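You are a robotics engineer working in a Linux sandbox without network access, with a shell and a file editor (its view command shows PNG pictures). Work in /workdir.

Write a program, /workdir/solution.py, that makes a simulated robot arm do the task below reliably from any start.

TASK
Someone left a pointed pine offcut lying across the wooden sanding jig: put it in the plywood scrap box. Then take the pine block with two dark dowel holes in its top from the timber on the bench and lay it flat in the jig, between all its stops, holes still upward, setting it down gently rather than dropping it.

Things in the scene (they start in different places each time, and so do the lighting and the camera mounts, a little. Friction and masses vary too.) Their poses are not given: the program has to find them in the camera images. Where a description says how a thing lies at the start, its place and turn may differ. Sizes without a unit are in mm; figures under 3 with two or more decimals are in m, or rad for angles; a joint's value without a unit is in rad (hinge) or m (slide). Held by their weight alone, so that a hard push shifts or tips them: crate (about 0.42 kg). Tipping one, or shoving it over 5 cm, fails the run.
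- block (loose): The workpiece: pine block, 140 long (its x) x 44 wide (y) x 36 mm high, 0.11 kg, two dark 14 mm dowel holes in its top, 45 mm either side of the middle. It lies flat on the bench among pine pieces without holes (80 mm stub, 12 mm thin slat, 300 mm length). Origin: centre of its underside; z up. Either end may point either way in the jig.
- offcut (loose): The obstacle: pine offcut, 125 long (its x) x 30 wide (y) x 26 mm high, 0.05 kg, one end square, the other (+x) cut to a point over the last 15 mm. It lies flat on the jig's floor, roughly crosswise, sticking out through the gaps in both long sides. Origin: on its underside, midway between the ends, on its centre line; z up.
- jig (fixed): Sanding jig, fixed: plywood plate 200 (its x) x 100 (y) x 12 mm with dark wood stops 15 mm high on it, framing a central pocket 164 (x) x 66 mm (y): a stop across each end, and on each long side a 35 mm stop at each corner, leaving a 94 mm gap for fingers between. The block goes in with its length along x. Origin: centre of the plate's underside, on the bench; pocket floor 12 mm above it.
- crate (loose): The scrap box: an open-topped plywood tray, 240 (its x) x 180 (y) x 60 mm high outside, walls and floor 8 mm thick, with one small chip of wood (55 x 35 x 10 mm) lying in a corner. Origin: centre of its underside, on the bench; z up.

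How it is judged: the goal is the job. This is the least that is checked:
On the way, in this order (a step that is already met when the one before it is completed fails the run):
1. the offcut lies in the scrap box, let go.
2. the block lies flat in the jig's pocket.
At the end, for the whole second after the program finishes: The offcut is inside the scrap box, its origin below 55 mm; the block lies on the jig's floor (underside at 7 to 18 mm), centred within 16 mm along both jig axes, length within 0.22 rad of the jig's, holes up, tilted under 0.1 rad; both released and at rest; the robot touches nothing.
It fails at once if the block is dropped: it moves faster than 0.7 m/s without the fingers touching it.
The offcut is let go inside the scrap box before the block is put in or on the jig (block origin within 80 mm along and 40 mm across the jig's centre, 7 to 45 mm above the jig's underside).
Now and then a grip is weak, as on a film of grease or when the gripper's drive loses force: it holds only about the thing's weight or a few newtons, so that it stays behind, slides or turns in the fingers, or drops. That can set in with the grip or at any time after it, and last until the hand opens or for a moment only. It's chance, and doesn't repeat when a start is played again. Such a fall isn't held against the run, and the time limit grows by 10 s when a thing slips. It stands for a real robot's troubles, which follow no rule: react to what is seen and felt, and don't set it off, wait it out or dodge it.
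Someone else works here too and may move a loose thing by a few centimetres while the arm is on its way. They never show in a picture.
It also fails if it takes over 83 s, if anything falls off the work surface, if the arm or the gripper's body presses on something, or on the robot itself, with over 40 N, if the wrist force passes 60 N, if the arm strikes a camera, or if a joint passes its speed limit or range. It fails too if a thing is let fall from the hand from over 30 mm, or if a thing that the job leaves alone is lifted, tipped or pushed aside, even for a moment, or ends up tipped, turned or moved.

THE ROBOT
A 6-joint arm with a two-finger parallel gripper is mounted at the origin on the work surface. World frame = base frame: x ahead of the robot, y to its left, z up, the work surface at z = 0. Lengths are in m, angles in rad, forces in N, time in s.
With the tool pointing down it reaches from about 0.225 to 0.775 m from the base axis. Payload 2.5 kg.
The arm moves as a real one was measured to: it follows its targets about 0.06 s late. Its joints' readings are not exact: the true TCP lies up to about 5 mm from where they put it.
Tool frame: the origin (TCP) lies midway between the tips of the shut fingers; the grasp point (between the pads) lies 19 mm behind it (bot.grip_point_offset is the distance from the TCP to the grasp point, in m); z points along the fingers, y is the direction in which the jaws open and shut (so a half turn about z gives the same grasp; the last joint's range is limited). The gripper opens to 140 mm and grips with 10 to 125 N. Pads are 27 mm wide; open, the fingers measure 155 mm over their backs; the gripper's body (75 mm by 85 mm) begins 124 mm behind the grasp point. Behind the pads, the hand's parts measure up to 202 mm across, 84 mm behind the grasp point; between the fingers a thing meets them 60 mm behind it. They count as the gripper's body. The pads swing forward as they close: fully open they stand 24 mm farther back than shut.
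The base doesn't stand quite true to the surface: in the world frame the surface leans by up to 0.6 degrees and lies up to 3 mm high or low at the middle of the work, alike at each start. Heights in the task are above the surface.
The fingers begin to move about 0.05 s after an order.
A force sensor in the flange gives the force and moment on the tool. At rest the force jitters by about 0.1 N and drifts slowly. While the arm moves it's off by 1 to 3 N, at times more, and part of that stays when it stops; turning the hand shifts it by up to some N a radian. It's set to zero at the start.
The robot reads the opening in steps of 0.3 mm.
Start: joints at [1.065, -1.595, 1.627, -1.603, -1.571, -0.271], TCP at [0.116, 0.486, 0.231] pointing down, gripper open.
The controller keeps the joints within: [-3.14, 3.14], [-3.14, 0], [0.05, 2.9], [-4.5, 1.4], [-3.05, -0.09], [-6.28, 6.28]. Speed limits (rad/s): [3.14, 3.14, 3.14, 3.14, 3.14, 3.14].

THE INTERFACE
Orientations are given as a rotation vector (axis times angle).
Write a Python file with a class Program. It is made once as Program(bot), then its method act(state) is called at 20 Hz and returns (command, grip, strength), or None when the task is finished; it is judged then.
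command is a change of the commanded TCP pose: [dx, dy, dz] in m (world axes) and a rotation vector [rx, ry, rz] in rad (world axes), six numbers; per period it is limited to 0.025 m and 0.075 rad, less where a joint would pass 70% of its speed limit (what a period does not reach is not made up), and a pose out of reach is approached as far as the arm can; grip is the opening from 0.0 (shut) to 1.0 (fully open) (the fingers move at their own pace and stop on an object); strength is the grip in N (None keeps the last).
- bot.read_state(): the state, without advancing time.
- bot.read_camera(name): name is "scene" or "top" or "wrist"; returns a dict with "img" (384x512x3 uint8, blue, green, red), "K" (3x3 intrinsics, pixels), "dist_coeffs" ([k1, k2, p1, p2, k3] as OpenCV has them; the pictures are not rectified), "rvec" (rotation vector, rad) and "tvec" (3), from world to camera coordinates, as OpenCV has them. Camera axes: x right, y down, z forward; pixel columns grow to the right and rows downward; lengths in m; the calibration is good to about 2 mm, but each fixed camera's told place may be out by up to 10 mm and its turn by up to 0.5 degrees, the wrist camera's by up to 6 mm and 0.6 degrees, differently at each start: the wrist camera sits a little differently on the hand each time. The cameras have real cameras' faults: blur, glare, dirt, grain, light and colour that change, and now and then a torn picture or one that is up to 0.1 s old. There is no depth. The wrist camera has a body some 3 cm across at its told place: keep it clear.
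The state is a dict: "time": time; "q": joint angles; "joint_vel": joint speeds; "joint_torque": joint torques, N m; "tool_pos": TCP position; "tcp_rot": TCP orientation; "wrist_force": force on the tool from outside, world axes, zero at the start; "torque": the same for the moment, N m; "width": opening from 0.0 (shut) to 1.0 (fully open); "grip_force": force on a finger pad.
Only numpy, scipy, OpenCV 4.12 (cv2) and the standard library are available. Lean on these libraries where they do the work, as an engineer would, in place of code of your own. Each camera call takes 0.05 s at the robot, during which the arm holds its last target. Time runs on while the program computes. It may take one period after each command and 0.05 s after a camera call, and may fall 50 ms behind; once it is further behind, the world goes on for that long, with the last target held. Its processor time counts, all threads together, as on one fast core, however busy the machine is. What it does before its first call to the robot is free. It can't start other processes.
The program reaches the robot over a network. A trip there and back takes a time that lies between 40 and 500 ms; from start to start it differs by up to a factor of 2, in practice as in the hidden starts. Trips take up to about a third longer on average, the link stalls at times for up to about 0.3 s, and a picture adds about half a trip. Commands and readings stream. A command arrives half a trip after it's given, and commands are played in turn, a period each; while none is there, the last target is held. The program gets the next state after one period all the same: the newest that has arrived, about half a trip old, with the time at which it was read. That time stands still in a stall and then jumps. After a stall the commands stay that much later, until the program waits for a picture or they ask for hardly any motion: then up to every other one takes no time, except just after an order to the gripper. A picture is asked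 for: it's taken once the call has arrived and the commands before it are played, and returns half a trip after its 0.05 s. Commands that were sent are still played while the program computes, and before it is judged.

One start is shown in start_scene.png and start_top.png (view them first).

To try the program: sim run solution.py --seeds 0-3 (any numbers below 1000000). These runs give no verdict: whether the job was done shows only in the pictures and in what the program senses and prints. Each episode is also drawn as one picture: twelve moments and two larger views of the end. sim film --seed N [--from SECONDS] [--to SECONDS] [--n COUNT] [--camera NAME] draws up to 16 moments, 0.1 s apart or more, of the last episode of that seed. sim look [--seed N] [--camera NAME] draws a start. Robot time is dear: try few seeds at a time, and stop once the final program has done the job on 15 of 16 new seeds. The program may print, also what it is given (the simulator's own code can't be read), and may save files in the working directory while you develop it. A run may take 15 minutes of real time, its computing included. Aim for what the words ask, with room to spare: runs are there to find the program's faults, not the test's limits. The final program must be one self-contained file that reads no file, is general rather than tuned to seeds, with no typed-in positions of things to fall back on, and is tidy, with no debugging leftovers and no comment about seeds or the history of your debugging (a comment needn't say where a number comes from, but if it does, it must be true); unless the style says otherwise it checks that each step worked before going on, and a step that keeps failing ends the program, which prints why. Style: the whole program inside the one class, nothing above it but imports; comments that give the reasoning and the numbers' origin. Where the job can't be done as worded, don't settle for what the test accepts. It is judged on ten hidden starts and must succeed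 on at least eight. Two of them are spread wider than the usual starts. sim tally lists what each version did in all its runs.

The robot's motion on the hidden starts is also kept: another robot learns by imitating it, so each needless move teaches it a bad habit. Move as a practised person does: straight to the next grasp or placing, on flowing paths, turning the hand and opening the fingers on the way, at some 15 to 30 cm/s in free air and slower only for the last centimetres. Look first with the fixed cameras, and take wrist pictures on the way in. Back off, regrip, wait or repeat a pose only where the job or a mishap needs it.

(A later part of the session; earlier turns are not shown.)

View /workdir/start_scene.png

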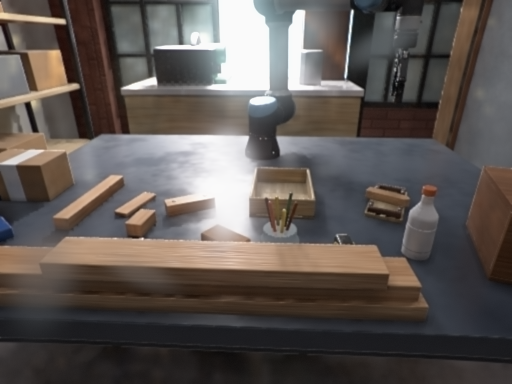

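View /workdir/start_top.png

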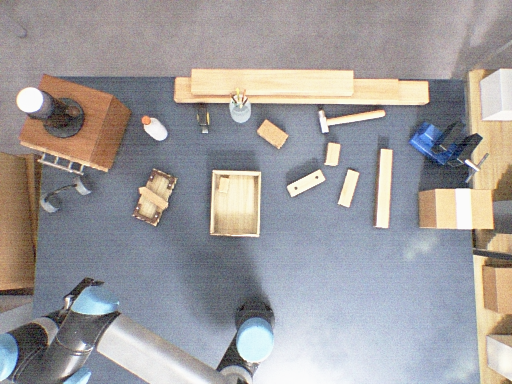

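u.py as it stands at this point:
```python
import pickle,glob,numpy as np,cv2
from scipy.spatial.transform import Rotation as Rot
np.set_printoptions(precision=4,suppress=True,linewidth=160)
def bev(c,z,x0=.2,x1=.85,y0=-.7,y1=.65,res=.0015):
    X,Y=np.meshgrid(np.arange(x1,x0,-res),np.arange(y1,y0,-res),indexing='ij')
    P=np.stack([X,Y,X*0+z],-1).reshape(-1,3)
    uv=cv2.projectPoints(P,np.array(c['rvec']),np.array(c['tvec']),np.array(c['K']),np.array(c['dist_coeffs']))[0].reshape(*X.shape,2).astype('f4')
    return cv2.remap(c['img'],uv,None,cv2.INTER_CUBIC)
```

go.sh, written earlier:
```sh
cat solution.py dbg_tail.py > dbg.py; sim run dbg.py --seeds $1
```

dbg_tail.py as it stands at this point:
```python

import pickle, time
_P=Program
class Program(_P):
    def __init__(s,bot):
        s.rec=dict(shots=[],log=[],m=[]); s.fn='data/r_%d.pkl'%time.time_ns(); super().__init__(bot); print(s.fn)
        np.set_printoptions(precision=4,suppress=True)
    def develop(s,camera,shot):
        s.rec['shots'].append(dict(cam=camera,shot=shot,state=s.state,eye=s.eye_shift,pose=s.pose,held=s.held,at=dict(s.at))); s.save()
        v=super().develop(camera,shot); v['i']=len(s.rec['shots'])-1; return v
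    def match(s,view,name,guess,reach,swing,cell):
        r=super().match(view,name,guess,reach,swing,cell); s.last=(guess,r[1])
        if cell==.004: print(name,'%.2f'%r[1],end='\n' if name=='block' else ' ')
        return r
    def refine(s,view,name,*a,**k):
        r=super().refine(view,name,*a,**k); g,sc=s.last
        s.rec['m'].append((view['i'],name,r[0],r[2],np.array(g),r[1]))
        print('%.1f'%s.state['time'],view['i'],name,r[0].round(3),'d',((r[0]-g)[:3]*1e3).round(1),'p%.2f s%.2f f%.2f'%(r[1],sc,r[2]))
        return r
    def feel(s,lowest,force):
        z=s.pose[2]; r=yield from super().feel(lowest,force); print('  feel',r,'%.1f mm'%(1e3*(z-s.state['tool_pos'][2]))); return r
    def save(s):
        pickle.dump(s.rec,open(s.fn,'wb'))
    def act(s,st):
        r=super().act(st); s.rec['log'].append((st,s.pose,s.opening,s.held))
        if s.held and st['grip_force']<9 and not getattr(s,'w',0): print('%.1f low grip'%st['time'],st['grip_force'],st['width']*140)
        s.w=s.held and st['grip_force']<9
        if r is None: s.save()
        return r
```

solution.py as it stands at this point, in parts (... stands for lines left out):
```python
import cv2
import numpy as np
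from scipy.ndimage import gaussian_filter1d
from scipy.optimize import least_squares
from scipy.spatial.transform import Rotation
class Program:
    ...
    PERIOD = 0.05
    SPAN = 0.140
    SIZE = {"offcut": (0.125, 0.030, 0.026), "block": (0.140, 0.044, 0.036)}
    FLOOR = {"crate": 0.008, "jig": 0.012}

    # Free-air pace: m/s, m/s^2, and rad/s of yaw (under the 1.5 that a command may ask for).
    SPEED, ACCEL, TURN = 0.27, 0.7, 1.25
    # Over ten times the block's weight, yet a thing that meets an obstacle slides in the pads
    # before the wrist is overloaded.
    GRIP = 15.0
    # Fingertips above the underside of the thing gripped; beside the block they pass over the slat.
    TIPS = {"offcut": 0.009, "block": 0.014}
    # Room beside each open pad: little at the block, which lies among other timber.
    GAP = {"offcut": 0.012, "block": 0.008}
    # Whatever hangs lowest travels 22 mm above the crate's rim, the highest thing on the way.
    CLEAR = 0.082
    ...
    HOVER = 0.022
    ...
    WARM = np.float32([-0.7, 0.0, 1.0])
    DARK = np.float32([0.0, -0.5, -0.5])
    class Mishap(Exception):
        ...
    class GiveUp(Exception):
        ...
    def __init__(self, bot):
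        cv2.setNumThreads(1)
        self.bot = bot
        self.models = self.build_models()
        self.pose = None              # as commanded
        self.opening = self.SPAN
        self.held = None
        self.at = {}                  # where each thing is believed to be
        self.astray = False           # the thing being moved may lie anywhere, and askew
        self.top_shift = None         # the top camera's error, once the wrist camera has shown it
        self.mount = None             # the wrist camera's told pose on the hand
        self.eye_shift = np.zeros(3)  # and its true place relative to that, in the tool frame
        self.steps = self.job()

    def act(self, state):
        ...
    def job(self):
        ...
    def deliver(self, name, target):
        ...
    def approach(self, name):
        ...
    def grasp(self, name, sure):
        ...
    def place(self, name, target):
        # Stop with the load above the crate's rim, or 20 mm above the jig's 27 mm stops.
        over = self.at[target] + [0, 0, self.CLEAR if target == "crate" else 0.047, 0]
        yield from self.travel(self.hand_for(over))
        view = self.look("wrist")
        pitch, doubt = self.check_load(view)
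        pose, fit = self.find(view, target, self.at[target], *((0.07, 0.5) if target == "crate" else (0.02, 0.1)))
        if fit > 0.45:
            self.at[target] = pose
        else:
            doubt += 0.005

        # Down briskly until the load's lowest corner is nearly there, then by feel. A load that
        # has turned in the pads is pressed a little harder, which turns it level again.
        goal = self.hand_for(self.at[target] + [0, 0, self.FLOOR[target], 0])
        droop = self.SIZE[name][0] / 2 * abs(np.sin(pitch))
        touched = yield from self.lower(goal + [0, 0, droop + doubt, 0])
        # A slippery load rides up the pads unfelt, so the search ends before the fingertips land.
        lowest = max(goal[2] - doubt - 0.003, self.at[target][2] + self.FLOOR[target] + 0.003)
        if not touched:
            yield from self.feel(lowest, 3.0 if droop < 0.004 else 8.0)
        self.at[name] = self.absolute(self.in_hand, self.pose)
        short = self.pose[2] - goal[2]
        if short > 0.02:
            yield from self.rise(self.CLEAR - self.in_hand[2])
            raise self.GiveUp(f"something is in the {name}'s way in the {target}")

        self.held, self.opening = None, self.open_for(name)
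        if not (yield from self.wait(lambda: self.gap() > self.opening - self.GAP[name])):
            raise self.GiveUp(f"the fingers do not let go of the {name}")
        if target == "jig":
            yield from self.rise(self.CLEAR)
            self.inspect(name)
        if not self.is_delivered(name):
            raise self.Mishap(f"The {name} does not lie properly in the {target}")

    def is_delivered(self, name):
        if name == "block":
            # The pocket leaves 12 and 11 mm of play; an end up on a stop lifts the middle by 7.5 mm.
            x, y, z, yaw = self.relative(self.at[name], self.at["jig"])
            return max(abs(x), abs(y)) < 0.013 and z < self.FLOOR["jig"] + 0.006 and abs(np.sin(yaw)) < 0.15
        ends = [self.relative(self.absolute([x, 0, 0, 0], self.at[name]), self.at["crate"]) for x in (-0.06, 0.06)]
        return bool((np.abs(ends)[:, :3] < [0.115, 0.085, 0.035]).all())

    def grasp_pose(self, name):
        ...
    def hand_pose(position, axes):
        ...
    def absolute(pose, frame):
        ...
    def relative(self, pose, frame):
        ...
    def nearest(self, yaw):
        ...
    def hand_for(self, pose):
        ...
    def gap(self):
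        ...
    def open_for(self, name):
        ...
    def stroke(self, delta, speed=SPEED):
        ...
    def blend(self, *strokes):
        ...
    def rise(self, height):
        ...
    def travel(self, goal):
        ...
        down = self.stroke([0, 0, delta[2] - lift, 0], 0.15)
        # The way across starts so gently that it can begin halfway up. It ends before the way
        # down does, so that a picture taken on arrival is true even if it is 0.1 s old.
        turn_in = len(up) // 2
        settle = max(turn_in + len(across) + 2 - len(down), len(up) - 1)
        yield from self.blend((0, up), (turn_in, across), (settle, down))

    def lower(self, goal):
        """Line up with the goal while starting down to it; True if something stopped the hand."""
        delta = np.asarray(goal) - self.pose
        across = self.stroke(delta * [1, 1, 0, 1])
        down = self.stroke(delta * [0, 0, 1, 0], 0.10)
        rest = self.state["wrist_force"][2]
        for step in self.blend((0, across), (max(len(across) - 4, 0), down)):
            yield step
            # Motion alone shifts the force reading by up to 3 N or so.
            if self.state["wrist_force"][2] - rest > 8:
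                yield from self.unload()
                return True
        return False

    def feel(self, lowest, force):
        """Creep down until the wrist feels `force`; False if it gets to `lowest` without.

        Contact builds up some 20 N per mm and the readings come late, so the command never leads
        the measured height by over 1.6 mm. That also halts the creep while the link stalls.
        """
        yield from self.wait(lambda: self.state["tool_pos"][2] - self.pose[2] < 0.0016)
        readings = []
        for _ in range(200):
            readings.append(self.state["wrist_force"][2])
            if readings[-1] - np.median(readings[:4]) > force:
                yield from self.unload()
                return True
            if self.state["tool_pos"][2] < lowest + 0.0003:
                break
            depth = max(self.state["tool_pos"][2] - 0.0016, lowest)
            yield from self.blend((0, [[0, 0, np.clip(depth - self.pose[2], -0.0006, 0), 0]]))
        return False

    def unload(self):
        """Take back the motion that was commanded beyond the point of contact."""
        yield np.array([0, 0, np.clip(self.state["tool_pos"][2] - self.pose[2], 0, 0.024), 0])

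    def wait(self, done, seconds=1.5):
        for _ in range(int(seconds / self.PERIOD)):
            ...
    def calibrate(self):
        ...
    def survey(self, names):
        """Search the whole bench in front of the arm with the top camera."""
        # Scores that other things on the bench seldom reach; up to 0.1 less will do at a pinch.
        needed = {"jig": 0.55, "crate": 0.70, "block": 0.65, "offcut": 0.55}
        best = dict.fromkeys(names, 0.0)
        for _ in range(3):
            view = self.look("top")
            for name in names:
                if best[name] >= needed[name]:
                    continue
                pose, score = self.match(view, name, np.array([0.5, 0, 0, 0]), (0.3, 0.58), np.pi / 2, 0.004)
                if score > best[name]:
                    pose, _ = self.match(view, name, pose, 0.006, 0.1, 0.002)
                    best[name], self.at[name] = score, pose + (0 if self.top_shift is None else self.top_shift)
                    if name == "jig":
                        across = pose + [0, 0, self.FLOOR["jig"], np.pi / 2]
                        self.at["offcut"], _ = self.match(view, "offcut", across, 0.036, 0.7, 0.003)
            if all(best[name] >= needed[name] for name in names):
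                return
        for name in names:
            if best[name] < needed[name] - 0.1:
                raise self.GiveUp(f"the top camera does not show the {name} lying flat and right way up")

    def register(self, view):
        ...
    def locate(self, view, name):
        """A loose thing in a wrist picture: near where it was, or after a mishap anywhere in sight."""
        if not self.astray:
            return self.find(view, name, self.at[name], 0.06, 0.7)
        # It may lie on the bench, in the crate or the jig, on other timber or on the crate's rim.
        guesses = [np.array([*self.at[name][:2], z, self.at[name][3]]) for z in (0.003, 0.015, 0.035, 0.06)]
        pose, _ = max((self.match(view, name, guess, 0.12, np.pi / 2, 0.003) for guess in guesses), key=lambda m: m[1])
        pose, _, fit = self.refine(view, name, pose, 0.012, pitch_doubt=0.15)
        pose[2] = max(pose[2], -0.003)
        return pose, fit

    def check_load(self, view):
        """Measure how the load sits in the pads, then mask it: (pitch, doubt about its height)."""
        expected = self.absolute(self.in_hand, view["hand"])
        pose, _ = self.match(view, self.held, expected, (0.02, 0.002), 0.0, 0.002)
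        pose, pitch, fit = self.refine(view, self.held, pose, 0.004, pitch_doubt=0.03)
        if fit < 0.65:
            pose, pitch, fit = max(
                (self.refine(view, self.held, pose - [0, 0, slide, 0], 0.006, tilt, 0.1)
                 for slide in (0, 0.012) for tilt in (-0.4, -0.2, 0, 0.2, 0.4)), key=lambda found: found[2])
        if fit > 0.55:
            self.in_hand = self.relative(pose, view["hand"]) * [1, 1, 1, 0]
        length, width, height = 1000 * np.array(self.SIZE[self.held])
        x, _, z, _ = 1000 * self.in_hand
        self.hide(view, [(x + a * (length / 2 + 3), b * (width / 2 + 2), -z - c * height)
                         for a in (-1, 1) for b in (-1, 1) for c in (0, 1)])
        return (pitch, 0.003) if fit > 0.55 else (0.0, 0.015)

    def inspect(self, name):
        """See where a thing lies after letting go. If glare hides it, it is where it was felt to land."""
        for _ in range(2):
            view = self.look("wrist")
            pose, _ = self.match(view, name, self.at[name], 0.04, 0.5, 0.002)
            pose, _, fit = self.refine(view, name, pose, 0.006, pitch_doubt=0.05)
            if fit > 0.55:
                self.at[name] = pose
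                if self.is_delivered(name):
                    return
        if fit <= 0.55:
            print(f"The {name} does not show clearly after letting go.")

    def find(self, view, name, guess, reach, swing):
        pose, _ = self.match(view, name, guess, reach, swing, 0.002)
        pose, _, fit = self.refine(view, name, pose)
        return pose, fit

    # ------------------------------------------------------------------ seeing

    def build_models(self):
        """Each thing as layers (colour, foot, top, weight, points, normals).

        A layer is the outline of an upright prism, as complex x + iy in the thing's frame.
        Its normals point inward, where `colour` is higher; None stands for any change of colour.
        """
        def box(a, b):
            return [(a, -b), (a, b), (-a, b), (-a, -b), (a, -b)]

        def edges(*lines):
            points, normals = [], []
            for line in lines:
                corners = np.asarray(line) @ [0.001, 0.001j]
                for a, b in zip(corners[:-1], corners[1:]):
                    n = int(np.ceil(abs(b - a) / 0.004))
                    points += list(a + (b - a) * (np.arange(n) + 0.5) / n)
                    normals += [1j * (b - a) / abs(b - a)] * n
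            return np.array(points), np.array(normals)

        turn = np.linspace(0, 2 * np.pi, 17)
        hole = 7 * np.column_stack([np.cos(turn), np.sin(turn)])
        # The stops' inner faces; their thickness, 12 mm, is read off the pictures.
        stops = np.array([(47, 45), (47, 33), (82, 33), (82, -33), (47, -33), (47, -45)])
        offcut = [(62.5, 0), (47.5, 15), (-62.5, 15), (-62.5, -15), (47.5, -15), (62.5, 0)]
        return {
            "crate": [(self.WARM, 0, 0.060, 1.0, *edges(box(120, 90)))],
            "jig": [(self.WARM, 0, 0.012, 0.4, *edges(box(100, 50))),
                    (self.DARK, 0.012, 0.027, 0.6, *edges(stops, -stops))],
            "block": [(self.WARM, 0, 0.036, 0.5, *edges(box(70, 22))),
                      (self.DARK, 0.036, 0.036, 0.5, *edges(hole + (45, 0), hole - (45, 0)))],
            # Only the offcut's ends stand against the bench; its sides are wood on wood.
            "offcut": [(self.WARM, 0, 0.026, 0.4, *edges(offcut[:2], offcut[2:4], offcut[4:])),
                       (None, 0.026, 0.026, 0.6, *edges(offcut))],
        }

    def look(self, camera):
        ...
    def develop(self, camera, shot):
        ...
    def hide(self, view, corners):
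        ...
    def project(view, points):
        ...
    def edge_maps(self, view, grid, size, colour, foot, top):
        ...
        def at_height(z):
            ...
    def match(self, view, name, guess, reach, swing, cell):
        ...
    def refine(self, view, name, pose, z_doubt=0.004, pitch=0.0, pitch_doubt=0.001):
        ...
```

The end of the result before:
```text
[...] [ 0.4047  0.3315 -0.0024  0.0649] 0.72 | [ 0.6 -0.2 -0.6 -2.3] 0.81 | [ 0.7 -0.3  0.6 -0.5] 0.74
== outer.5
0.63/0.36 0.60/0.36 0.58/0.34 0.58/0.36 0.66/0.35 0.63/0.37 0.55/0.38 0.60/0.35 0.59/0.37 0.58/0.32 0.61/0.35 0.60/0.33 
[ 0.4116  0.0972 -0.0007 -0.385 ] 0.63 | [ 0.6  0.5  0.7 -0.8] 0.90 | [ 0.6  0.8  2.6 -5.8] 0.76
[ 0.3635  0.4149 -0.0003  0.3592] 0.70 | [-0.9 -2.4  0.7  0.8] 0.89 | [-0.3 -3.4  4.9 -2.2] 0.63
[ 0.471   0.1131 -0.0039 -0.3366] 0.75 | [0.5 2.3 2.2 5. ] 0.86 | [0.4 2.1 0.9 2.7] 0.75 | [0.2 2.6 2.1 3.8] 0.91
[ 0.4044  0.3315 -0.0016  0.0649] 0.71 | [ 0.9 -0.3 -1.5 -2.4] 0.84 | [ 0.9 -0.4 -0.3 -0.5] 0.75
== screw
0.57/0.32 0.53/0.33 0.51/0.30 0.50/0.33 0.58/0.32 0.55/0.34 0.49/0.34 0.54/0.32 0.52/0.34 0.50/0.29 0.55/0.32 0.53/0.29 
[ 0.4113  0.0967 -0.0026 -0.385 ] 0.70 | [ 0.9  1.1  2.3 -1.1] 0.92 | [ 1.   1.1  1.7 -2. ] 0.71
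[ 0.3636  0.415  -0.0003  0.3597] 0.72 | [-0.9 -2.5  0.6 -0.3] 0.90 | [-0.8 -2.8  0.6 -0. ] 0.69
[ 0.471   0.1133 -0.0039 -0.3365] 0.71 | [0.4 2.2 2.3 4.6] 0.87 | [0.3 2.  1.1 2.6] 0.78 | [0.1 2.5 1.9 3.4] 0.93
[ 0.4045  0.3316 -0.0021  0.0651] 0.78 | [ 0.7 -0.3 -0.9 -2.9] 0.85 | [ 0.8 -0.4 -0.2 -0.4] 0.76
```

```bash
cd /workdir; cat > ed.py <<'E'
def rep(*pairs):
    s=open('solution.py').read()
    for a,b in zip(pairs[::2],pairs[1::2]):
        assert s.count(a)==1,(s.count(a),a); s=s.replace(a,b)
    open('solution.py','w').write(s)
def between(a,b):
    s=open('solution.py').read(); i=s.index(a); return s[i:s.index(b,i)]
E
python3 - <<'E'
from ed import *
rep('''        # The stops' inner faces; their thickness, 12 mm, is read off the pictures.
        stops = np.array([(47, 45), (47, 33), (82, 33), (82, -33), (47, -33), (47, -45)])
''','''        # The stops' thickness (12 mm) and their bright screw heads are read off the pictures.
        stops = np.array([(47, 45), (47, 33), (82, 33), (82, -33), (47, -33), (47, -45), (94, -45), (94, 45), (47, 45)])
        screws = [hole[::-2] / 2 + (x, y) for x in (-64.5, 64.5) for y in (-39, 39)]
''','''(self.DARK, 0.012, 0.027, 0.6, *edges(stops, -stops))],''','''(self.DARK, 0.012, 0.027, 0.45, *edges(stops, -stops)),
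                    (self.DARK, 0.028, 0.028, 0.15, *edges(*screws))],''',
'''        # Scores that other things on the bench seldom reach; up to 0.1 less will do at a pinch.
        needed = {"jig": 0.55,''','''        # Scores that other things on the bench do not reach; a sixth less will do at a pinch.
        needed = {"jig": 0.46,''','needed[name] - 0.1:','needed[name] * 5 / 6:',
'''    # Over ten times the block's weight, yet a thing that meets an obstacle slides in the pads
    # before the wrist is overloaded.
    GRIP = 15.0''','''    # Some ten times the block's weight, yet a thing that meets an obstacle slides in the pads
    # before the wrist is overloaded.
    GRIP = 12.0''',
between('    def lower(self','    def unload'),'''    def lower(self, goal):
        """Line up with the goal while starting down to it; True if something stopped the hand."""
        delta = np.asarray(goal) - self.pose
        across = self.stroke(delta * [1, 1, 0, 1])
        down = self.stroke(delta * [0, 0, 1, 0], 0.10)
        self.free_force = self.state["wrist_force"][2]
        for step in self.blend((0, across), (max(len(across) - 4, 0), down)):
            yield step
            # Motion alone shifts the force reading by up to 3 N or so.
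            if self.state["wrist_force"][2] - self.free_force > 8:
                yield from self.unload()
                return True
        return False

    def feel(self, lowest, force):
        """After `lower`, creep on until the wrist feels `force`; False if `lowest` comes first.

        Contact builds up some 20 N per mm and the readings come late, so the command never leads
        the measured height by over 1.6 mm. That also halts the creep while the link stalls.
        """
        readings = []
        for _ in range(120):
            height, push = self.state["tool_pos"][2], self.state["wrist_force"][2]
            readings.append(min(push, self.free_force + 3))
            if push - np.median(readings[:7]) > force:
                yield from self.unload()
                return True
            if height < lowest + 0.0003:
                break
            sink = np.clip(self.pose[2] - max(height - 0.0016, lowest), 0, 0.0006)
            yield from self.blend((0, [[0, 0, -sink, 0]]))
        return False

''',
'self.feel(lowest, 3.0 if droop < 0.004 else 8.0)','self.feel(lowest, 9.0 if pitch else 4.0)',
between('    def check_load','    def find('),'''    def check_load(self, view):
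        """Measure how the load sits in the pads, then mask it: (pitch, doubt about its height)."""
        expected = self.absolute(self.in_hand, view["hand"])
        pose, pitch, fit = self.refine(view, self.held, expected)
        seen = fit > 0.6 and np.linalg.norm((pose - expected)[:3]) < 0.005
        # It may have slid or turned. The block's holes show how; the offcut, wood against the
        # crate's wood, gives no sure sign and is set down by feel from higher up instead.
        if not seen and self.held == "block":
            starts = [self.match(view, "block", expected - [0, 0, slide, 0], (0.03, 0.002), 0.0, 0.002)[0]
                      for slide in (0, 0.012)]
            pose, pitch, fit = max((self.refine(view, "block", start, 0.006, tilt, 0.1)
                                    for start in starts for tilt in (-0.4, -0.2, 0, 0.2, 0.4)), key=lambda found: found[2])
            seen = fit > 0.65
        if seen:
            self.in_hand = self.relative(pose, view["hand"]) * [1, 1, 1, 0]
        length, width, height = 1000 * np.array(self.SIZE[self.held])
        x, _, z, _ = 1000 * self.in_hand
        self.hide(view, [(x + a * (length / 2 + 3), b * (width / 2 + 2), -z - c * height)
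                         for a in (-1, 1) for b in (-1, 1) for c in (0, 1)])
        return (pitch if abs(pitch) > 0.04 else 0.0, 0.003) if seen else (0.0, 0.012)

    def inspect(self):
        """See where the block lies after letting go. If glare hides it, it is where it was felt to land."""
        for _ in range(2):
            view = self.look("wrist")
            pose, _ = self.match(view, "block", self.at["block"], 0.04, 0.5, 0.002)
            pose, pitch, fit = self.refine(view, "block", pose, 0.006, pitch_doubt=0.1)
            if fit > 0.55:
                self.at["block"], self.pitch = pose, pitch
                if self.is_delivered("block"):
                    return
        if fit <= 0.55:
            print("The block does not show clearly after letting go.")

''','self.inspect(name)','self.inspect()',
between('            # The pocket leaves','        ends = ['),'''            # All of it within the 164 x 66 pocket, give or take 2 mm; an end up on a stop would
            # lift its middle by 7.5 mm and pitch it by 0.11 rad.
            x, y, z, yaw = np.abs(self.relative(self.at[name], self.at["jig"]))
            turn = abs(np.sin(yaw))
            return (x + 0.022 * turn < 0.014 and y + 0.070 * turn < 0.013
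                    and z < self.FLOOR["jig"] + 0.007 and abs(self.pitch) < 0.09)
''',
'''        self.at[name] = self.absolute(self.in_hand, self.pose)
''','''        self.at[name], self.pitch = self.absolute(self.in_hand, self.pose), 0.0
''',
'pose, _, fit = self.refine(view, name, pose, 0.012, pitch_doubt=0.15)','pose, self.pitch, fit = self.refine(view, name, pose, 0.012, pitch_doubt=0.15)',
'''        self.held = None
        self.at = {}  ''','''        self.held = None
        self.in_hand = np.zeros(4)    # the held thing's pose relative to the hand
        self.pitch = 0.0              # of the thing last let go or dropped
        self.free_force = 0.0         # the vertical force reading before a descent
        self.at = {}  ''',
'''        pose, fit = self.find(view, target, self.at[target], *((0.07, 0.5) if target == "crate" else (0.02, 0.1)))
        if fit > 0.45:''','''        # The crate is loose and may have been moved; the jig is where it was last seen.
        reach, swing = (0.07, 0.5) if target == "crate" else (0.02 if self.top_shift is None else 0.006, 0.1)
        pose, fit = self.find(view, target, self.at[target], reach, swing)
        if fit > 0.55:''')
E
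sh go.sh 2-7
```

```text
seed 2: ran (16.96 s, 0.38 s of it while the program computed)
  peaks (forces smoothed over 0.04 s; joint_speed as a share of its limit): {'wrist_N': 14.07, 'joint_speed': 0.56}; upsets: ['block was moved 19 mm at 3.6 s']
  printed:
    data/r_1799221516652394602.pkl
    jig 0.51 crate 0.92 block 0.96
    3.2 2 jig [ 0.471  0.113 -0.004 -0.336] d [-9.6 -8.7 -4. ] p-0.00 s0.42 f0.69
    3.2 2 offcut [0.473 0.115 0.01  1.19 ] d [-0.6  2.4  2.2] p0.00 s0.64 f0.85
    6.2 3 offcut [ 0.53   0.336  0.077 -0.171] d [ 56.1 224.3  68.6] p0.00 s0.64 f0.85
    6.2 3 crate [ 0.534  0.335 -0.005 -0.184] d [ 1.4 -0.4 -0.5] p-0.00 s0.69 f1.00
      feel False 8.8 mm
    11.0 4 block [ 0.458 -0.092 -0.001  0.63 ] d [14.1 -5.3  2.7] p0.00 s0.89 f1.00
    13.7 5 block [ 0.472  0.114  0.044 -0.338] d [ 28.  199.9  47.9] p0.00 s0.89 f0.80
    13.7 5 jig [ 0.471  0.116 -0.002 -0.332] d [0.2 2.4 2.4] p-0.00 s0.37 f0.87
      feel True 2.9 mm
    15.6 6 block [ 0.469  0.116  0.006 -0.334] d [-2.1  0.1 -4.6] p0.03 s0.97 f0.94
    Done: the offcut is in the scrap box and the block lies in the jig.
seed 3: ran (16.63 s, 0.47 s of it while the program computed)
  peaks (forces smoothed over 0.04 s; joint_speed as a share of its limit): {'wrist_N': 18.78, 'joint_speed': 0.55}; upsets: ['block was moved 25 mm at 7.8 s']
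  printed:
    data/r_1799221516143569598.pkl
    jig 0.53 crate 0.97 block 0.92
    2.6 2 jig [ 0.404  0.332 -0.002  0.065] d [ 0.3  1.5 -2.2] p0.00 s0.44 f0.82
    2.6 2 offcut [0.398 0.33  0.011 1.591] d [-0.5 -1.2  1.3] p0.00 s0.95 f0.94
    5.6 3 offcut [0.528 0.075 0.08  3.009] d [ 129.4 -256.1   69.9] p0.00 s0.95 f0.95
    5.6 3 crate [ 0.526  0.074 -0.002 -0.142] d [-2.3 -1.7  0.1] p-0.00 s0.68 f0.93
      feel True 1.6 mm
    9.2 4 block [ 0.502 -0.219  0.    -1.362] d [-18.1  23.5   2.6] p-0.00 s0.99 f1.00
    13.4 5 block [ 0.404  0.331  0.05  -3.077] d [-116.7  573.5   51.9] p-0.00 s0.99 f0.92
    13.4 5 jig [ 0.405  0.331 -0.003  0.062] d [ 0.7 -0.3 -0.7] p-0.00 s0.38 f0.84
      feel True 1.4 mm
    15.3 6 block [0.406 0.331 0.01  3.202] d [ 0.6 -0.5 -0.6] p-0.00 s1.03 f1.00
    Done: the offcut is in the scrap box and the block lies in the jig.
seed 4: ran (20.53 s, 0.35 s of it while the program computed)
  peaks (forces smoothed over 0.04 s; joint_speed as a share of its limit): {'wrist_N': 12.55, 'joint_speed': 0.48}
  printed:
    data/r_1799221516055867380.pkl
    jig 0.58 crate 0.98 block 0.87
    3.6 2 jig [ 0.647  0.128 -0.003 -0.334] d [ 7.1 -4.3 -2.6] p-0.00 s0.42 f0.77
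    3.6 2 offcut [0.65  0.135 0.012 1.187] d [0.8 1.3 2.8] p0.00 s0.70 f0.83
    7.0 3 offcut [ 0.478  0.408  0.076 -0.124] d [-170.8  274.7   66.3] p0.00 s0.70 f0.85
    7.0 3 crate [ 0.481  0.41  -0.003 -0.127] d [ 0.1  2.7 -0.6] p-0.00 s0.63 f1.00
      feel True 9.5 mm
    13.2 4 block [ 0.447 -0.42   0.001 -0.043] d [-0.1 -1.2  3.2] p0.00 s1.03 f1.00
    17.2 5 block [ 0.647  0.128  0.045 -0.331] d [200.4 546.2  47.9] p0.00 s1.03 f0.82
    17.2 5 jig [ 0.648  0.129 -0.    -0.332] d [1.3 1.1 2.3] p-0.00 s0.41 f0.88
      feel True 3.6 mm
    19.2 6 block [ 0.647  0.129  0.008 -0.332] d [-1.5  0.3 -3.3] p0.03 s1.03 f0.95
    Done: the offcut is in the scrap box and the block lies in the jig.
seed 5: ran (16.0 s, 0.21 s of it while the program computed)
  peaks (forces smoothed over 0.04 s; joint_speed as a share of its limit): {'wrist_N': 19.55, 'joint_speed': 0.26}
  printed:
    data/r_1799221516162627826.pkl
    jig 0.55 crate 0.97 block 0.89
    2.4 2 jig [ 0.428  0.27  -0.002 -0.179] d [-0.1 -2.1 -2.1] p0.00 s0.42 f0.75
    2.4 2 offcut [0.436 0.271 0.011 1.349] d [ 0.9 -3.3  0.7] p0.00 s0.76 f0.88
    5.5 3 offcut [ 0.512 -0.004  0.079 -0.206] d [  76.7 -278.3   68.7] p0.00 s0.76 f0.81
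    5.5 3 crate [ 0.516 -0.006 -0.003 -0.188] d [ 2.5 -1.6 -0.5] p-0.00 s0.63 f1.00
      feel True 2.8 mm
    8.9 4 block [ 0.458 -0.28  -0.001 -0.461] d [ 1.7 -2.2  1.2] p0.00 s1.04 f1.00
    12.8 5 block [ 0.428  0.271  0.047 -0.18 ] d [-28.1 548.8  49.2] p-0.00 s1.04 f0.88
    12.8 5 jig [ 0.429  0.271 -0.002 -0.18 ] d [1.1 0.7 0.3] p-0.00 s0.36 f0.85
      feel True 4.0 mm
    14.7 6 block [ 0.429  0.27   0.008 -0.184] d [-0.4 -0.2 -1.7] p0.01 s0.99 f0.89
    Done: the offcut is in the scrap box and the block lies in the jig.
seed 6: ran (16.93 s, 0.36 s of it while the program computed)
  peaks (forces smoothed over 0.04 s; joint_speed as a share of its limit): {'wrist_N': 19.57, 'joint_speed': 0.51}
  printed:
    data/r_1799221555402532145.pkl
    jig 0.49 crate 1.00 block 0.87
    3.1 2 jig [ 0.441  0.089 -0.001 -0.099] d [ 2.9 -1.3 -1.3] p0.00 s0.46 f0.63
    3.1 2 offcut [0.434 0.082 0.012 1.17 ] d [-0.2  1.5  0.9] p0.00 s0.82 f0.86
    6.0 3 offcut [ 0.581  0.253  0.082 -0.057] d [146.7 172.3  71.6] p-0.00 s0.82 f0.73
    6.0 3 crate [ 0.583  0.252 -0.001 -0.067] d [ 4.4 -0.6 -0.2] p0.00 s0.72 f1.00
      feel True 1.2 mm
    10.4 4 block [ 0.568 -0.271  0.    -1.489] d [-4.6  2.4  1.4] p0.00 s1.07 f1.00
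    13.6 5 block [ 0.44   0.089  0.047 -0.098] d [-132.4  362.    48.7] p-0.00 s1.07 f0.88
    13.6 5 jig [ 0.441  0.089  0.    -0.096] d [0.7 0.4 1.6] p0.00 s0.37 f0.84
      feel True 4.1 mm
    15.6 6 block [ 0.44   0.089  0.009 -0.094] d [-1.3  0.1 -2.1] p0.03 s0.95 f0.90
    Done: the offcut is in the scrap box and the block lies in the jig.
seed 7: ran (18.12 s, 0.18 s of it while the program computed)
  peaks (forces smoothed over 0.04 s; joint_speed as a share of its limit): {'wrist_N': 17.99, 'joint_speed': 0.36}
  printed:
    data/r_1799221559483467750.pkl
    jig 0.54 crate 0.97 block 0.97
    2.4 2 jig [ 0.418  0.279 -0.002 -0.214] d [ 5.9 -1.  -2.4] p-0.00 s0.45 f0.75
    2.4 2 offcut [0.416 0.276 0.009 1.204] d [-1.1 -0.3 -0.3] p0.00 s0.84 f0.94
    5.3 3 offcut [0.594 0.039 0.077 0.135] d [ 176.4 -237.2   67.8] p0.00 s0.84 f0.66
    5.3 3 crate [ 0.59   0.037 -0.001  0.132] d [-5.9 -1.8  1.8] p0.00 s0.65 f1.00
      feel True 7.0 mm
    9.9 4 block [ 0.487 -0.453  0.002  1.201] d [-11.3  -0.4   4.1] p0.00 s0.87 f1.00
    14.7 5 block [ 0.419  0.279  0.048 -0.211] d [-79.2 731.9  50. ] p0.00 s0.87 f0.88
    14.7 5 jig [ 0.418  0.28  -0.001 -0.215] d [-0.   0.7  1.1] p-0.00 s0.39 f0.87
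      feel True 2.7 mm
    16.8 6 block [ 0.416  0.28   0.007 -0.211] d [-1.6  0.1 -3.7] p0.02 s1.07 f0.98
    Done: the offcut is in the scrap box and the block lies in the jig.
seed 2 drawn, picture: /workdir/pics/film_25_2.png
seed 3 drawn, picture: /workdir/pics/film_25_3.png
seed 4 drawn, picture: /workdir/pics/film_25_4.png
seed 5 drawn, picture: /workdir/pics/film_25_5.png
seed 6 drawn, picture: /workdir/pics/film_25_6.png
seed 7 drawn, picture: /workdir/pics/film_25_7.png
6 run
```

View /workdir/pics/film_25_2.png

```bash
cd /workdir; python3 -c "
from u import *
for f,a,b in(('52394602',6.8,8.2),('55867380',7.6,9.0)):
 q=pickle.load(open(glob.glob('data/r_*'+f+'.pkl')[0],'rb'))
 for st,p,o,h in q['log']:
  if a<st['time']<b: print('%.2f z %.1f %.1f w %.1f %.1f g %.1f'%(st['time'],p[2]*1e3,st['tool_pos'][2]*1e3,o*1e3,st['width']*140,st['grip_force']),st['wrist_force'].round(1),h)
"
```

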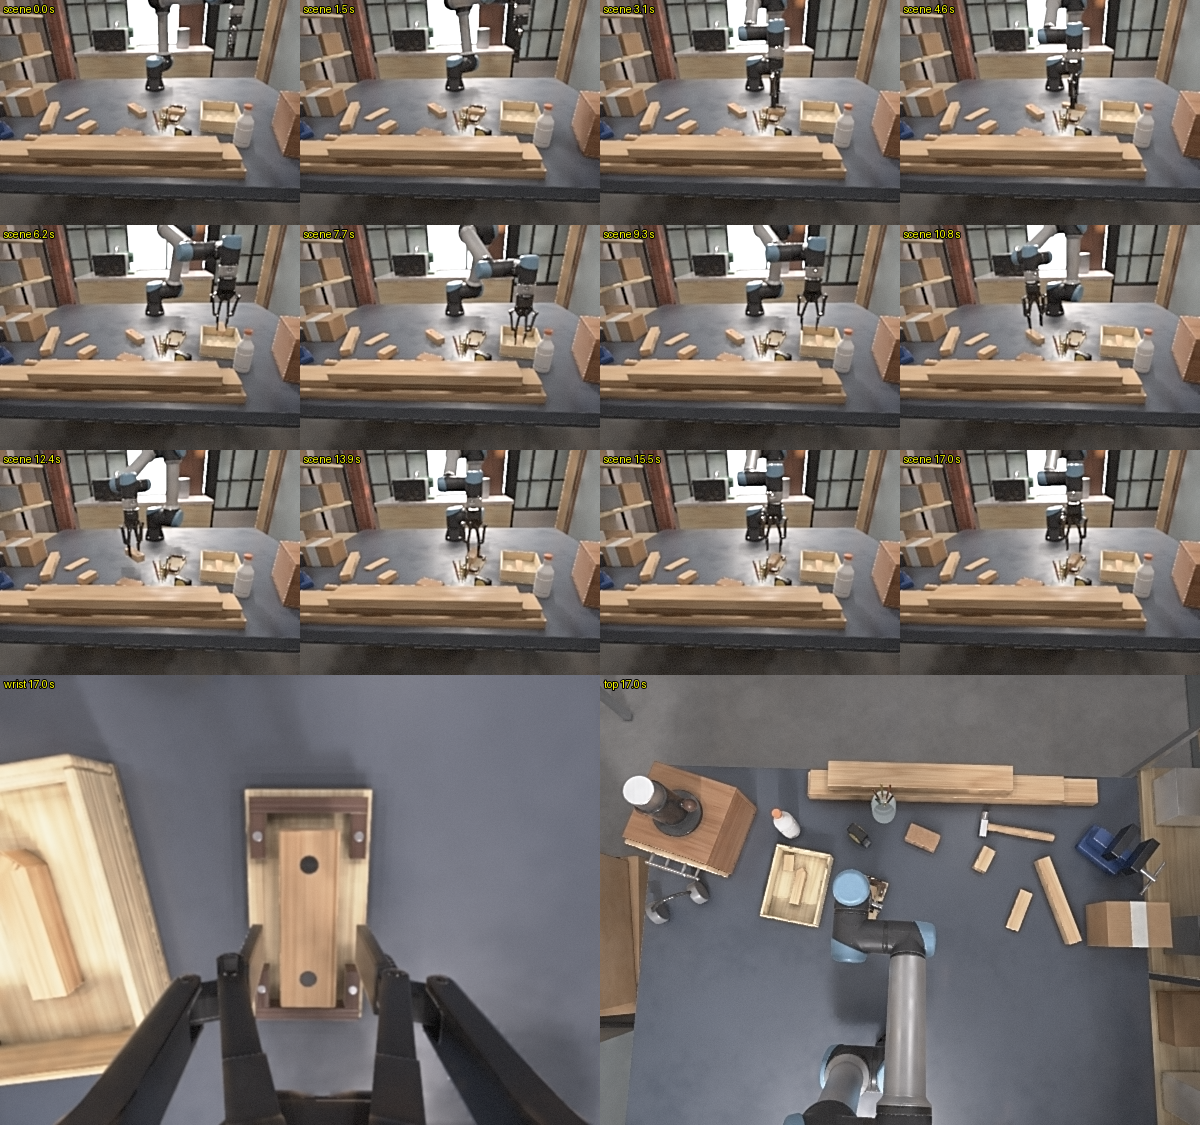

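```text
6.83 z 30.1 47.1 w 0.0 29.3 g 11.9 [-1.5 -1.3  0.3] offcut
6.88 z 25.2 42.1 w 0.0 29.3 g 11.9 [-0.8 -1.1  0.7] offcut
6.93 z 20.5 37.2 w 0.0 29.3 g 11.9 [-2.  -0.9  0.6] offcut
6.98 z 17.9 32.3 w 0.0 29.3 g 11.9 [-1.4 -1.8  0.6] offcut
7.03 z 17.6 27.4 w 0.0 29.3 g 11.9 [-2.5 -0.4 -0.3] offcut
7.08 z 17.6 22.7 w 0.0 29.3 g 11.9 [-2.4 -1.  -1. ] offcut
7.13 z 17.4 19.0 w 0.0 29.3 g 11.9 [-1.  -0.7 -1.2] offcut
7.18 z 16.8 17.5 w 0.0 29.3 g 11.9 [-2.8 -0.9 -0.4] offcut
7.23 z 16.2 17.2 w 0.0 29.3 g 11.9 [-3.  -1.1  0.2] offcut
7.28 z 15.7 17.3 w 0.0 29.3 g 11.9 [-3.4 -0.9  0.5] offcut
7.33 z 15.4 17.0 w 0.0 29.3 g 11.9 [-3.1 -0.4 -0.4] offcut
7.38 z 14.9 16.5 w 0.0 29.3 g 11.9 [-2.5 -0.3 -0.3] offcut
7.43 z 14.3 15.9 w 0.0 29.3 g 11.9 [-2.4 -0.9  0.1] offcut
7.48 z 13.9 15.5 w 0.0 29.3 g 11.9 [-2.7 -0.5 -0.5] offcut
7.53 z 13.5 15.1 w 0.0 29.3 g 12.0 [-2.3 -1.   1.5] offcut
7.58 z 13.0 14.6 w 0.0 29.3 g 12.2 [-2.4 -1.1  1.7] offcut
7.63 z 12.6 14.2 w 0.0 29.3 g 12.3 [-2.6 -1.4  1.1] offcut
7.68 z 12.2 13.8 w 0.0 29.3 g 12.4 [-2.5 -2.   1.2] offcut
7.73 z 11.7 13.3 w 0.0 29.3 g 12.6 [-2.3 -1.5  0.8] offcut
7.78 z 11.3 12.9 w 0.0 29.3 g 12.7 [-3.  -1.1  0.8] offcut
7.83 z 10.9 12.5 w 0.0 29.3 g 12.8 [-2.3 -1.7  1. ] offcut
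7.88 z 10.5 12.1 w 0.0 29.3 g 13.0 [-2.6 -1.8  1.1] offcut
7.93 z 10.0 11.6 w 0.0 29.3 g 13.1 [-2.5 -1.9  1.4] offcut
7.98 z 9.6 11.2 w 0.0 29.3 g 13.3 [-2.1 -1.6  1.6] offcut
8.03 z 9.2 10.8 w 0.0 29.3 g 13.4 [-2.  -1.3  1.8] offcut
8.08 z 8.7 10.3 w 0.0 29.3 g 13.5 [-2.3 -0.8  2.2] offcut
8.13 z 8.6 9.9 w 0.0 29.3 g 13.7 [-2.3 -1.1  2.1] offcut
8.18 z 8.6 9.5 w 0.0 29.3 g 13.8 [-2.2 -1.7  1.9] offcut
7.65 z 28.5 44.8 w 0.0 29.3 g 12.0 [1.2 6.2 0. ] offcut
7.70 z 26.1 40.0 w 0.0 29.3 g 12.0 [2.4 5.3 0. ] offcut
7.75 z 25.8 35.2 w 0.0 29.3 g 12.0 [ 2.1  5.4 -0.6] offcut
7.80 z 25.8 30.6 w 0.0 29.3 g 12.0 [ 2.9  4.7 -1.6] offcut
7.85 z 25.5 27.1 w 0.0 29.3 g 12.0 [ 2.1  5.2 -1.1] offcut
7.90 z 24.9 25.6 w 0.0 29.3 g 12.0 [ 2.2  5.8 -1.2] offcut
7.95 z 24.3 25.4 w 0.0 29.3 g 12.0 [ 1.7  6.2 -0.3] offcut
8.00 z 23.8 25.4 w 0.0 29.3 g 12.0 [ 1.6  6.  -0.1] offcut
8.05 z 23.5 25.1 w 0.0 29.3 g 12.0 [ 2.1  5.6 -0.3] offcut
8.10 z 23.0 24.6 w 0.0 29.3 g 12.0 [ 1.4  5.1 -0.7] offcut
8.15 z 22.4 24.0 w 0.0 29.3 g 12.0 [ 1.6  5.1 -0.5] offcut
8.20 z 22.0 23.6 w 0.0 29.3 g 12.0 [ 2.1  5.4 -0.8] offcut
8.25 z 21.6 23.2 w 0.0 29.3 g 12.0 [2.2 5.8 0.1] offcut
8.30 z 21.1 22.7 w 0.0 29.3 g 12.0 [1.7 6.1 0.1] offcut
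8.35 z 20.6 22.2 w 0.0 29.3 g 12.0 [ 1.4  5.8 -0.3] offcut
8.40 z 20.1 21.7 w 0.0 29.3 g 12.0 [ 1.5  5.8 -0.4] offcut
8.45 z 19.7 21.3 w 0.0 29.3 g 12.0 [ 1.2  5.7 -0.5] offcut
8.50 z 19.2 20.8 w 0.0 29.3 g 12.0 [ 0.9  5.5 -0.5] offcut
8.55 z 18.7 20.3 w 0.0 29.3 g 12.0 [ 1.7  5.2 -0.8] offcut
8.60 z 18.2 19.8 w 0.0 29.3 g 12.0 [ 1.5  4.6 -0.9] offcut
8.65 z 17.7 19.3 w 0.0 29.3 g 12.0 [ 1.9  4.4 -0.5] offcut
8.70 z 17.3 18.9 w 0.0 29.3 g 12.0 [ 1.9  4.6 -0.6] offcut
8.75 z 16.8 18.4 w 0.0 29.3 g 12.0 [ 1.5  4.6 -0.9] offcut
8.80 z 16.3 17.9 w 0.0 29.3 g 12.0 [ 1.9  4.6 -0.1] offcut
8.85 z 15.8 17.4 w 0.0 29.3 g 12.0 [ 1.1  4.3 -0.5] offcut
8.90 z 15.4 17.0 w 0.0 29.3 g 12.1 [1.3 4.5 1.7] offcut
8.95 z 16.6 16.6 w 0.0 29.3 g 12.3 [0.4 4.1 4.1] offcut
```

```bash
cd /workdir; python3 - <<'E'
from ed import *
rep('np.linalg.norm((pose - expected)[:3]) < 0.005','np.abs(pose - expected)[:3].max() < 0.006')
s=open('dbg_tail.py').read().replace("r=super().refine(view,name,*a,**k); g,sc=s.last","r=super().refine(view,name,*a,**k); g,sc=s.last if not s.held==name else (a[0],0)")
open('dbg_tail.py','w').write(s)
E
sh go.sh 8-15 | grep -v -e printed: -e drawn | sed 's/(forces.*limit)//'
```

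```text
seed 8: ran (17.98 s, 0.38 s of it while the program computed)
  peaks : {'wrist_N': 21.17, 'joint_speed': 0.39}; upsets: ['block was moved 16 mm at 10.7 s']
    data/r_1799221637602784272.pkl
    jig 0.52 crate 0.96 block 0.83
    3.4 2 jig [ 0.475  0.021 -0.001  0.223] d [-1.4  0.7 -0.5] p-0.00 s0.51 f0.78
    3.4 2 offcut [0.475 0.017 0.014 1.604] d [2.3 0.3 2.5] p0.00 s0.74 f0.95
    6.0 low grip 5.944514125585556 29.591999999999995
    6.5 3 offcut [0.493 0.348 0.075 3.079] d [ 0.4 -0.5 -6.3] p-0.00 s0.00 f0.82
    6.5 3 crate [ 0.495  0.349 -0.001 -0.06 ] d [ 2.1  0.4 -0.6] p-0.00 s0.66 f0.99
      feel True 6.6 mm
    11.7 4 block [ 0.548 -0.225  0.001  0.976] d [ 8.7 14.2  1.7] p0.00 s1.04 f1.00
    14.6 5 block [0.474 0.021 0.047 0.221] d [ 0.2  0.3 -0.3] p0.00 s0.00 f0.97
    14.6 5 jig [ 0.475  0.021 -0.001  0.224] d [ 0.4  0.1 -0.2] p0.00 s0.44 f0.95
      feel True 3.0 mm
    16.6 6 block [0.474 0.02  0.01  0.222] d [-0.6 -0.7 -1.5] p0.02 s0.96 f0.98
    Done: the offcut is in the scrap box and the block lies in the jig.
seed 9: ran (16.72 s, 0.24 s of it while the program computed)
  peaks : {'wrist_N': 9.05, 'joint_speed': 0.26}; upsets: ['block was moved 22 mm at 8.2 s']
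    data/r_1799221638161703601.pkl
    jig 0.50 crate 0.76 block 0.76
    2.7 2 jig [ 0.503  0.315 -0.001  0.218] d [-10.   -6.2  -0.9] p-0.00 s0.45 f0.78
    2.7 2 offcut [0.501 0.314 0.011 1.496] d [-0.9 -3.5  0.1] p0.00 s0.59 f0.87
    5.6 3 offcut [0.593 0.061 0.078 0.159] d [-2.9 -0.  -3.4] p-0.00 s0.00 f0.84
    5.6 3 crate [ 0.595  0.06  -0.001  0.166] d [-1.3 -1.4 -0.6] p-0.00 s0.66 f1.00
      feel True 4.9 mm
    9.2 4 block [ 0.528 -0.211 -0.     0.286] d [-20.9 -10.7   0.8] p0.00 s0.97 f0.98
    13.1 5 block [0.503 0.315 0.042 0.22 ] d [ 0.3  0.6 -4.1] p0.00 s0.00 f0.87
    13.1 5 jig [ 0.503  0.315 -0.     0.217] d [0.6 0.3 0.9] p-0.00 s0.42 f0.92
      feel False 8.8 mm
    15.4 6 block [0.502 0.315 0.008 0.216] d [-0.9 -0.5  1.9] p0.02 s0.94 f0.86
    Done: the offcut is in the scrap box and the block lies in the jig.
seed 10: ran (17.98 s, 0.28 s of it while the program computed)
  peaks : {'wrist_N': 16.13, 'joint_speed': 0.46}
    data/r_1799221637953271438.pkl
    jig 0.55 crate 0.93 block 0.90
    3.3 2 jig [ 0.506  0.043 -0.004 -0.28 ] d [-0.4 -5.3 -3.7] p-0.00 s0.44 f0.71
    3.3 2 offcut [0.514 0.047 0.012 1.332] d [-1.6  1.1  3.2] p0.00 s0.72 f0.87
    6.5 3 offcut [0.396 0.381 0.078 0.135] d [-1.8  0.1 -2.6] p0.00 s0.00 f0.82
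    6.5 3 crate [ 0.401  0.381 -0.003  0.137] d [2.7 0.7 0.3] p-0.00 s0.69 f1.00
      feel False 8.8 mm
    11.9 4 block [ 0.69  -0.19   0.001 -1.413] d [ 0.1 -0.8  4.2] p-0.00 s0.95 f0.99
    14.8 5 block [0.505 0.043 0.046 2.863] d [-0.5 -0.1  0.6] p0.00 s0.00 f0.88
    14.8 5 jig [ 0.506  0.044 -0.    -0.28 ] d [0.4 0.6 3.3] p-0.00 s0.38 f0.91
      feel True 3.3 mm
    16.7 6 block [0.507 0.043 0.009 2.862] d [ 1.1 -0.8 -2.3] p0.02 s0.89 f0.88
    Done: the offcut is in the scrap box and the block lies in the jig.
seed 11: ran (17.17 s, 0.36 s of it while the program computed)
  peaks : {'wrist_N': 18.66, 'joint_speed': 0.54}
    data/r_1799221638223773628.pkl
    jig 0.52 crate 0.86 block 0.75
    3.4 2 jig [ 0.518 -0.005 -0.003 -0.381] d [ 9.1 -6.6 -3. ] p-0.00 s0.45 f0.65
    3.4 2 offcut [ 0.518 -0.006  0.012  1.28 ] d [1.4 1.6 3.3] p0.00 s0.68 f0.83
    6.5 3 offcut [ 0.473  0.264  0.075 -0.139] d [-2.5  0.4 -4.6] p0.00 s0.00 f0.84
    6.5 3 crate [ 0.48   0.264 -0.003 -0.151] d [ 4.3  0.6 -0.3] p0.00 s0.69 f1.00
      feel True 5.1 mm
    11.1 4 block [ 0.398 -0.269 -0.001  0.311] d [-3.2  5.3  2.1] p0.00 s1.05 f0.99
    14.0 5 block [ 0.518 -0.004  0.045 -0.382] d [1.  0.3 0.6] p0.00 s0.00 f0.86
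    14.0 5 jig [ 0.518 -0.003 -0.001 -0.379] d [-0.1  1.8  1.7] p-0.00 s0.37 f0.81
      feel True 3.3 mm
    15.9 6 block [ 0.516 -0.003  0.007 -0.381] d [-1.7 -0.2 -3.6] p0.02 s1.05 f1.00
    Done: the offcut is in the scrap box and the block lies in the jig.
seed 12: ran (16.07 s, 0.33 s of it while the program computed)
  peaks : {'wrist_N': 14.37, 'joint_speed': 0.28}
    data/r_1799221679064900289.pkl
    jig 0.55 crate 0.93 block 0.98
    2.5 2 jig [ 0.475  0.375 -0.002 -0.263] d [-0.  -6.9 -2.2] p-0.00 s0.48 f0.69
    2.5 2 offcut [0.478 0.366 0.009 1.076] d [ 1.7 -2.4 -0.4] p0.00 s0.67 f0.71
    5.4 3 offcut [ 0.494  0.174  0.078 -0.169] d [-2.3  0.9 -3.2] p-0.00 s0.00 f0.87
    5.4 3 crate [ 0.498  0.169 -0.003 -0.158] d [ 1.7 -3.6 -1. ] p-0.00 s0.68 f1.00
      feel True 5.3 mm
    9.1 4 block [ 0.412 -0.091 -0.002 -0.016] d [-0.1 -1.7  0.5] p0.00 s1.06 f1.00
    12.7 5 block [ 0.475  0.375  0.049 -0.263] d [ 0.3  0.3 -0.2] p0.00 s0.00 f0.86
    12.7 5 jig [ 0.478  0.374 -0.002 -0.262] d [ 2.1 -1.5  0.6] p-0.00 s0.37 f0.91
      feel True 4.6 mm
    14.7 6 block [ 0.477  0.374  0.006 -0.266] d [-1.   0.5 -2.4] p0.03 s0.89 f0.88
    Done: the offcut is in the scrap box and the block lies in the jig.
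seed 13: ran (18.49 s, 0.25 s of it while the program computed)
  peaks : {'wrist_N': 25.29, 'joint_speed': 0.26}; upsets: ['block was moved 32 mm at 8.7 s']
    data/r_1799221679703462318.pkl
    jig 0.51 crate 0.97 block 0.92
    2.4 2 jig [ 0.399  0.317 -0.001 -0.196] d [ -4.9 -11.   -0.6] p-0.00 s0.43 f0.78
    2.4 2 offcut [0.405 0.312 0.011 1.126] d [-2.4 -0.2 -0.7] p0.00 s0.78 f0.87
    5.3 3 offcut [ 0.486  0.104  0.079 -0.209] d [-2.6 -0.2 -3. ] p0.00 s0.00 f0.75
    5.3 3 crate [ 0.487  0.103 -0.002 -0.201] d [-1.7 -1.3 -1.3] p-0.00 s0.68 f1.00
      feel True 4.9 mm
    10.0 4 block [ 0.581 -0.402  0.001 -0.934] d [-23.6 -22.9   1.7] p0.00 s0.84 f0.82
    14.8 5 block [ 0.398  0.317  0.05  -0.197] d [-0.6 -0.1 -0. ] p0.00 s0.00 f0.80
    14.8 5 jig [ 0.399  0.317  0.    -0.195] d [-0.1 -0.4  0.9] p-0.00 s0.39 f0.88
      feel True 6.0 mm
    17.2 6 block [ 0.399  0.316  0.009 -0.195] d [ 0.4 -0.3 -0.2] p0.01 s0.66 f0.71
    Done: the offcut is in the scrap box and the block lies in the jig.
seed 14: ran (17.16 s, 0.33 s of it while the program computed)
  peaks : {'wrist_N': 15.77, 'joint_speed': 0.5}
    data/r_1799221690267633139.pkl
    jig 0.51 crate 0.91 block 0.85
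    2.7 2 jig [ 0.499  0.269 -0.     0.285] d [  6.2 -13.5  -0.3] p0.00 s0.41 f0.71
    2.7 2 offcut [0.498 0.273 0.013 1.946] d [0.3 1.9 1. ] p0.00 s0.79 f0.94
    6.0 3 offcut [ 0.438 -0.082  0.077 -3.1  ] d [ 1.9 -1.7 -4.6] p-0.00 s0.00 f0.66
    6.0 3 crate [ 0.433 -0.079 -0.001  0.082] d [-3.7  0.7 -1. ] p0.00 s0.67 f1.00
      feel True 4.6 mm
    10.0 4 block [ 0.464 -0.293  0.001  1.352] d [-9.5  2.8  1.6] p0.00 s0.97 f0.99
    14.0 5 block [0.499 0.269 0.048 0.286] d [0.7 0.5 1.1] p0.00 s0.00 f0.86
    14.0 5 jig [0.499 0.27  0.    0.282] d [0.8 1.3 0.4] p-0.00 s0.35 f0.86
      feel True 3.1 mm
    15.8 6 block [0.498 0.27  0.009 0.282] d [-1.4 -0.3 -3.3] p0.03 s0.99 f0.98
    Done: the offcut is in the scrap box and the block lies in the jig.
seed 15: ran (19.51 s, 0.31 s of it while the program computed)
  peaks : {'wrist_N': 2.3, 'joint_speed': 0.5}
    data/r_1799221694571412305.pkl
    jig 0.56 crate 0.93 block 0.87
    2.8 2 jig [ 0.402  0.126 -0.001 -0.368] d [ 0.6 -9.  -1.3] p0.00 s0.42 f0.74
    2.8 2 offcut [0.41  0.127 0.01  1.235] d [ 0.6 -2.1 -0.6] p0.00 s0.79 f0.88
    5.3 low grip 6.543596237897873 29.591999999999995
    6.0 3 offcut [ 0.578  0.384  0.078 -0.069] d [-2.3  0.6 -3.5] p0.00 s0.00 f0.88
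    6.0 3 crate [ 0.582  0.383 -0.002 -0.064] d [ 1.9  0.1 -0.8] p0.00 s0.69 f1.00
      feel False 8.8 mm
    11.8 4 block [ 0.632 -0.305 -0.    -1.129] d [-3.1  2.7  0.9] p0.00 s1.09 f0.94
    15.4 5 block [ 0.402  0.126  0.048 -0.369] d [0.3 0.2 0.7] p0.00 s0.00 f0.85
    15.4 5 jig [ 0.403  0.128 -0.002 -0.37 ] d [ 0.6  2.  -0.5] p0.00 s0.42 f0.94
      feel False 8.9 mm
    18.2 6 block [ 0.401  0.129  0.007 -0.372] d [-1.5  0.8  3. ] p0.03 s0.93 f0.88
    Done: the offcut is in the scrap box and the block lies in the jig.
8 run
```

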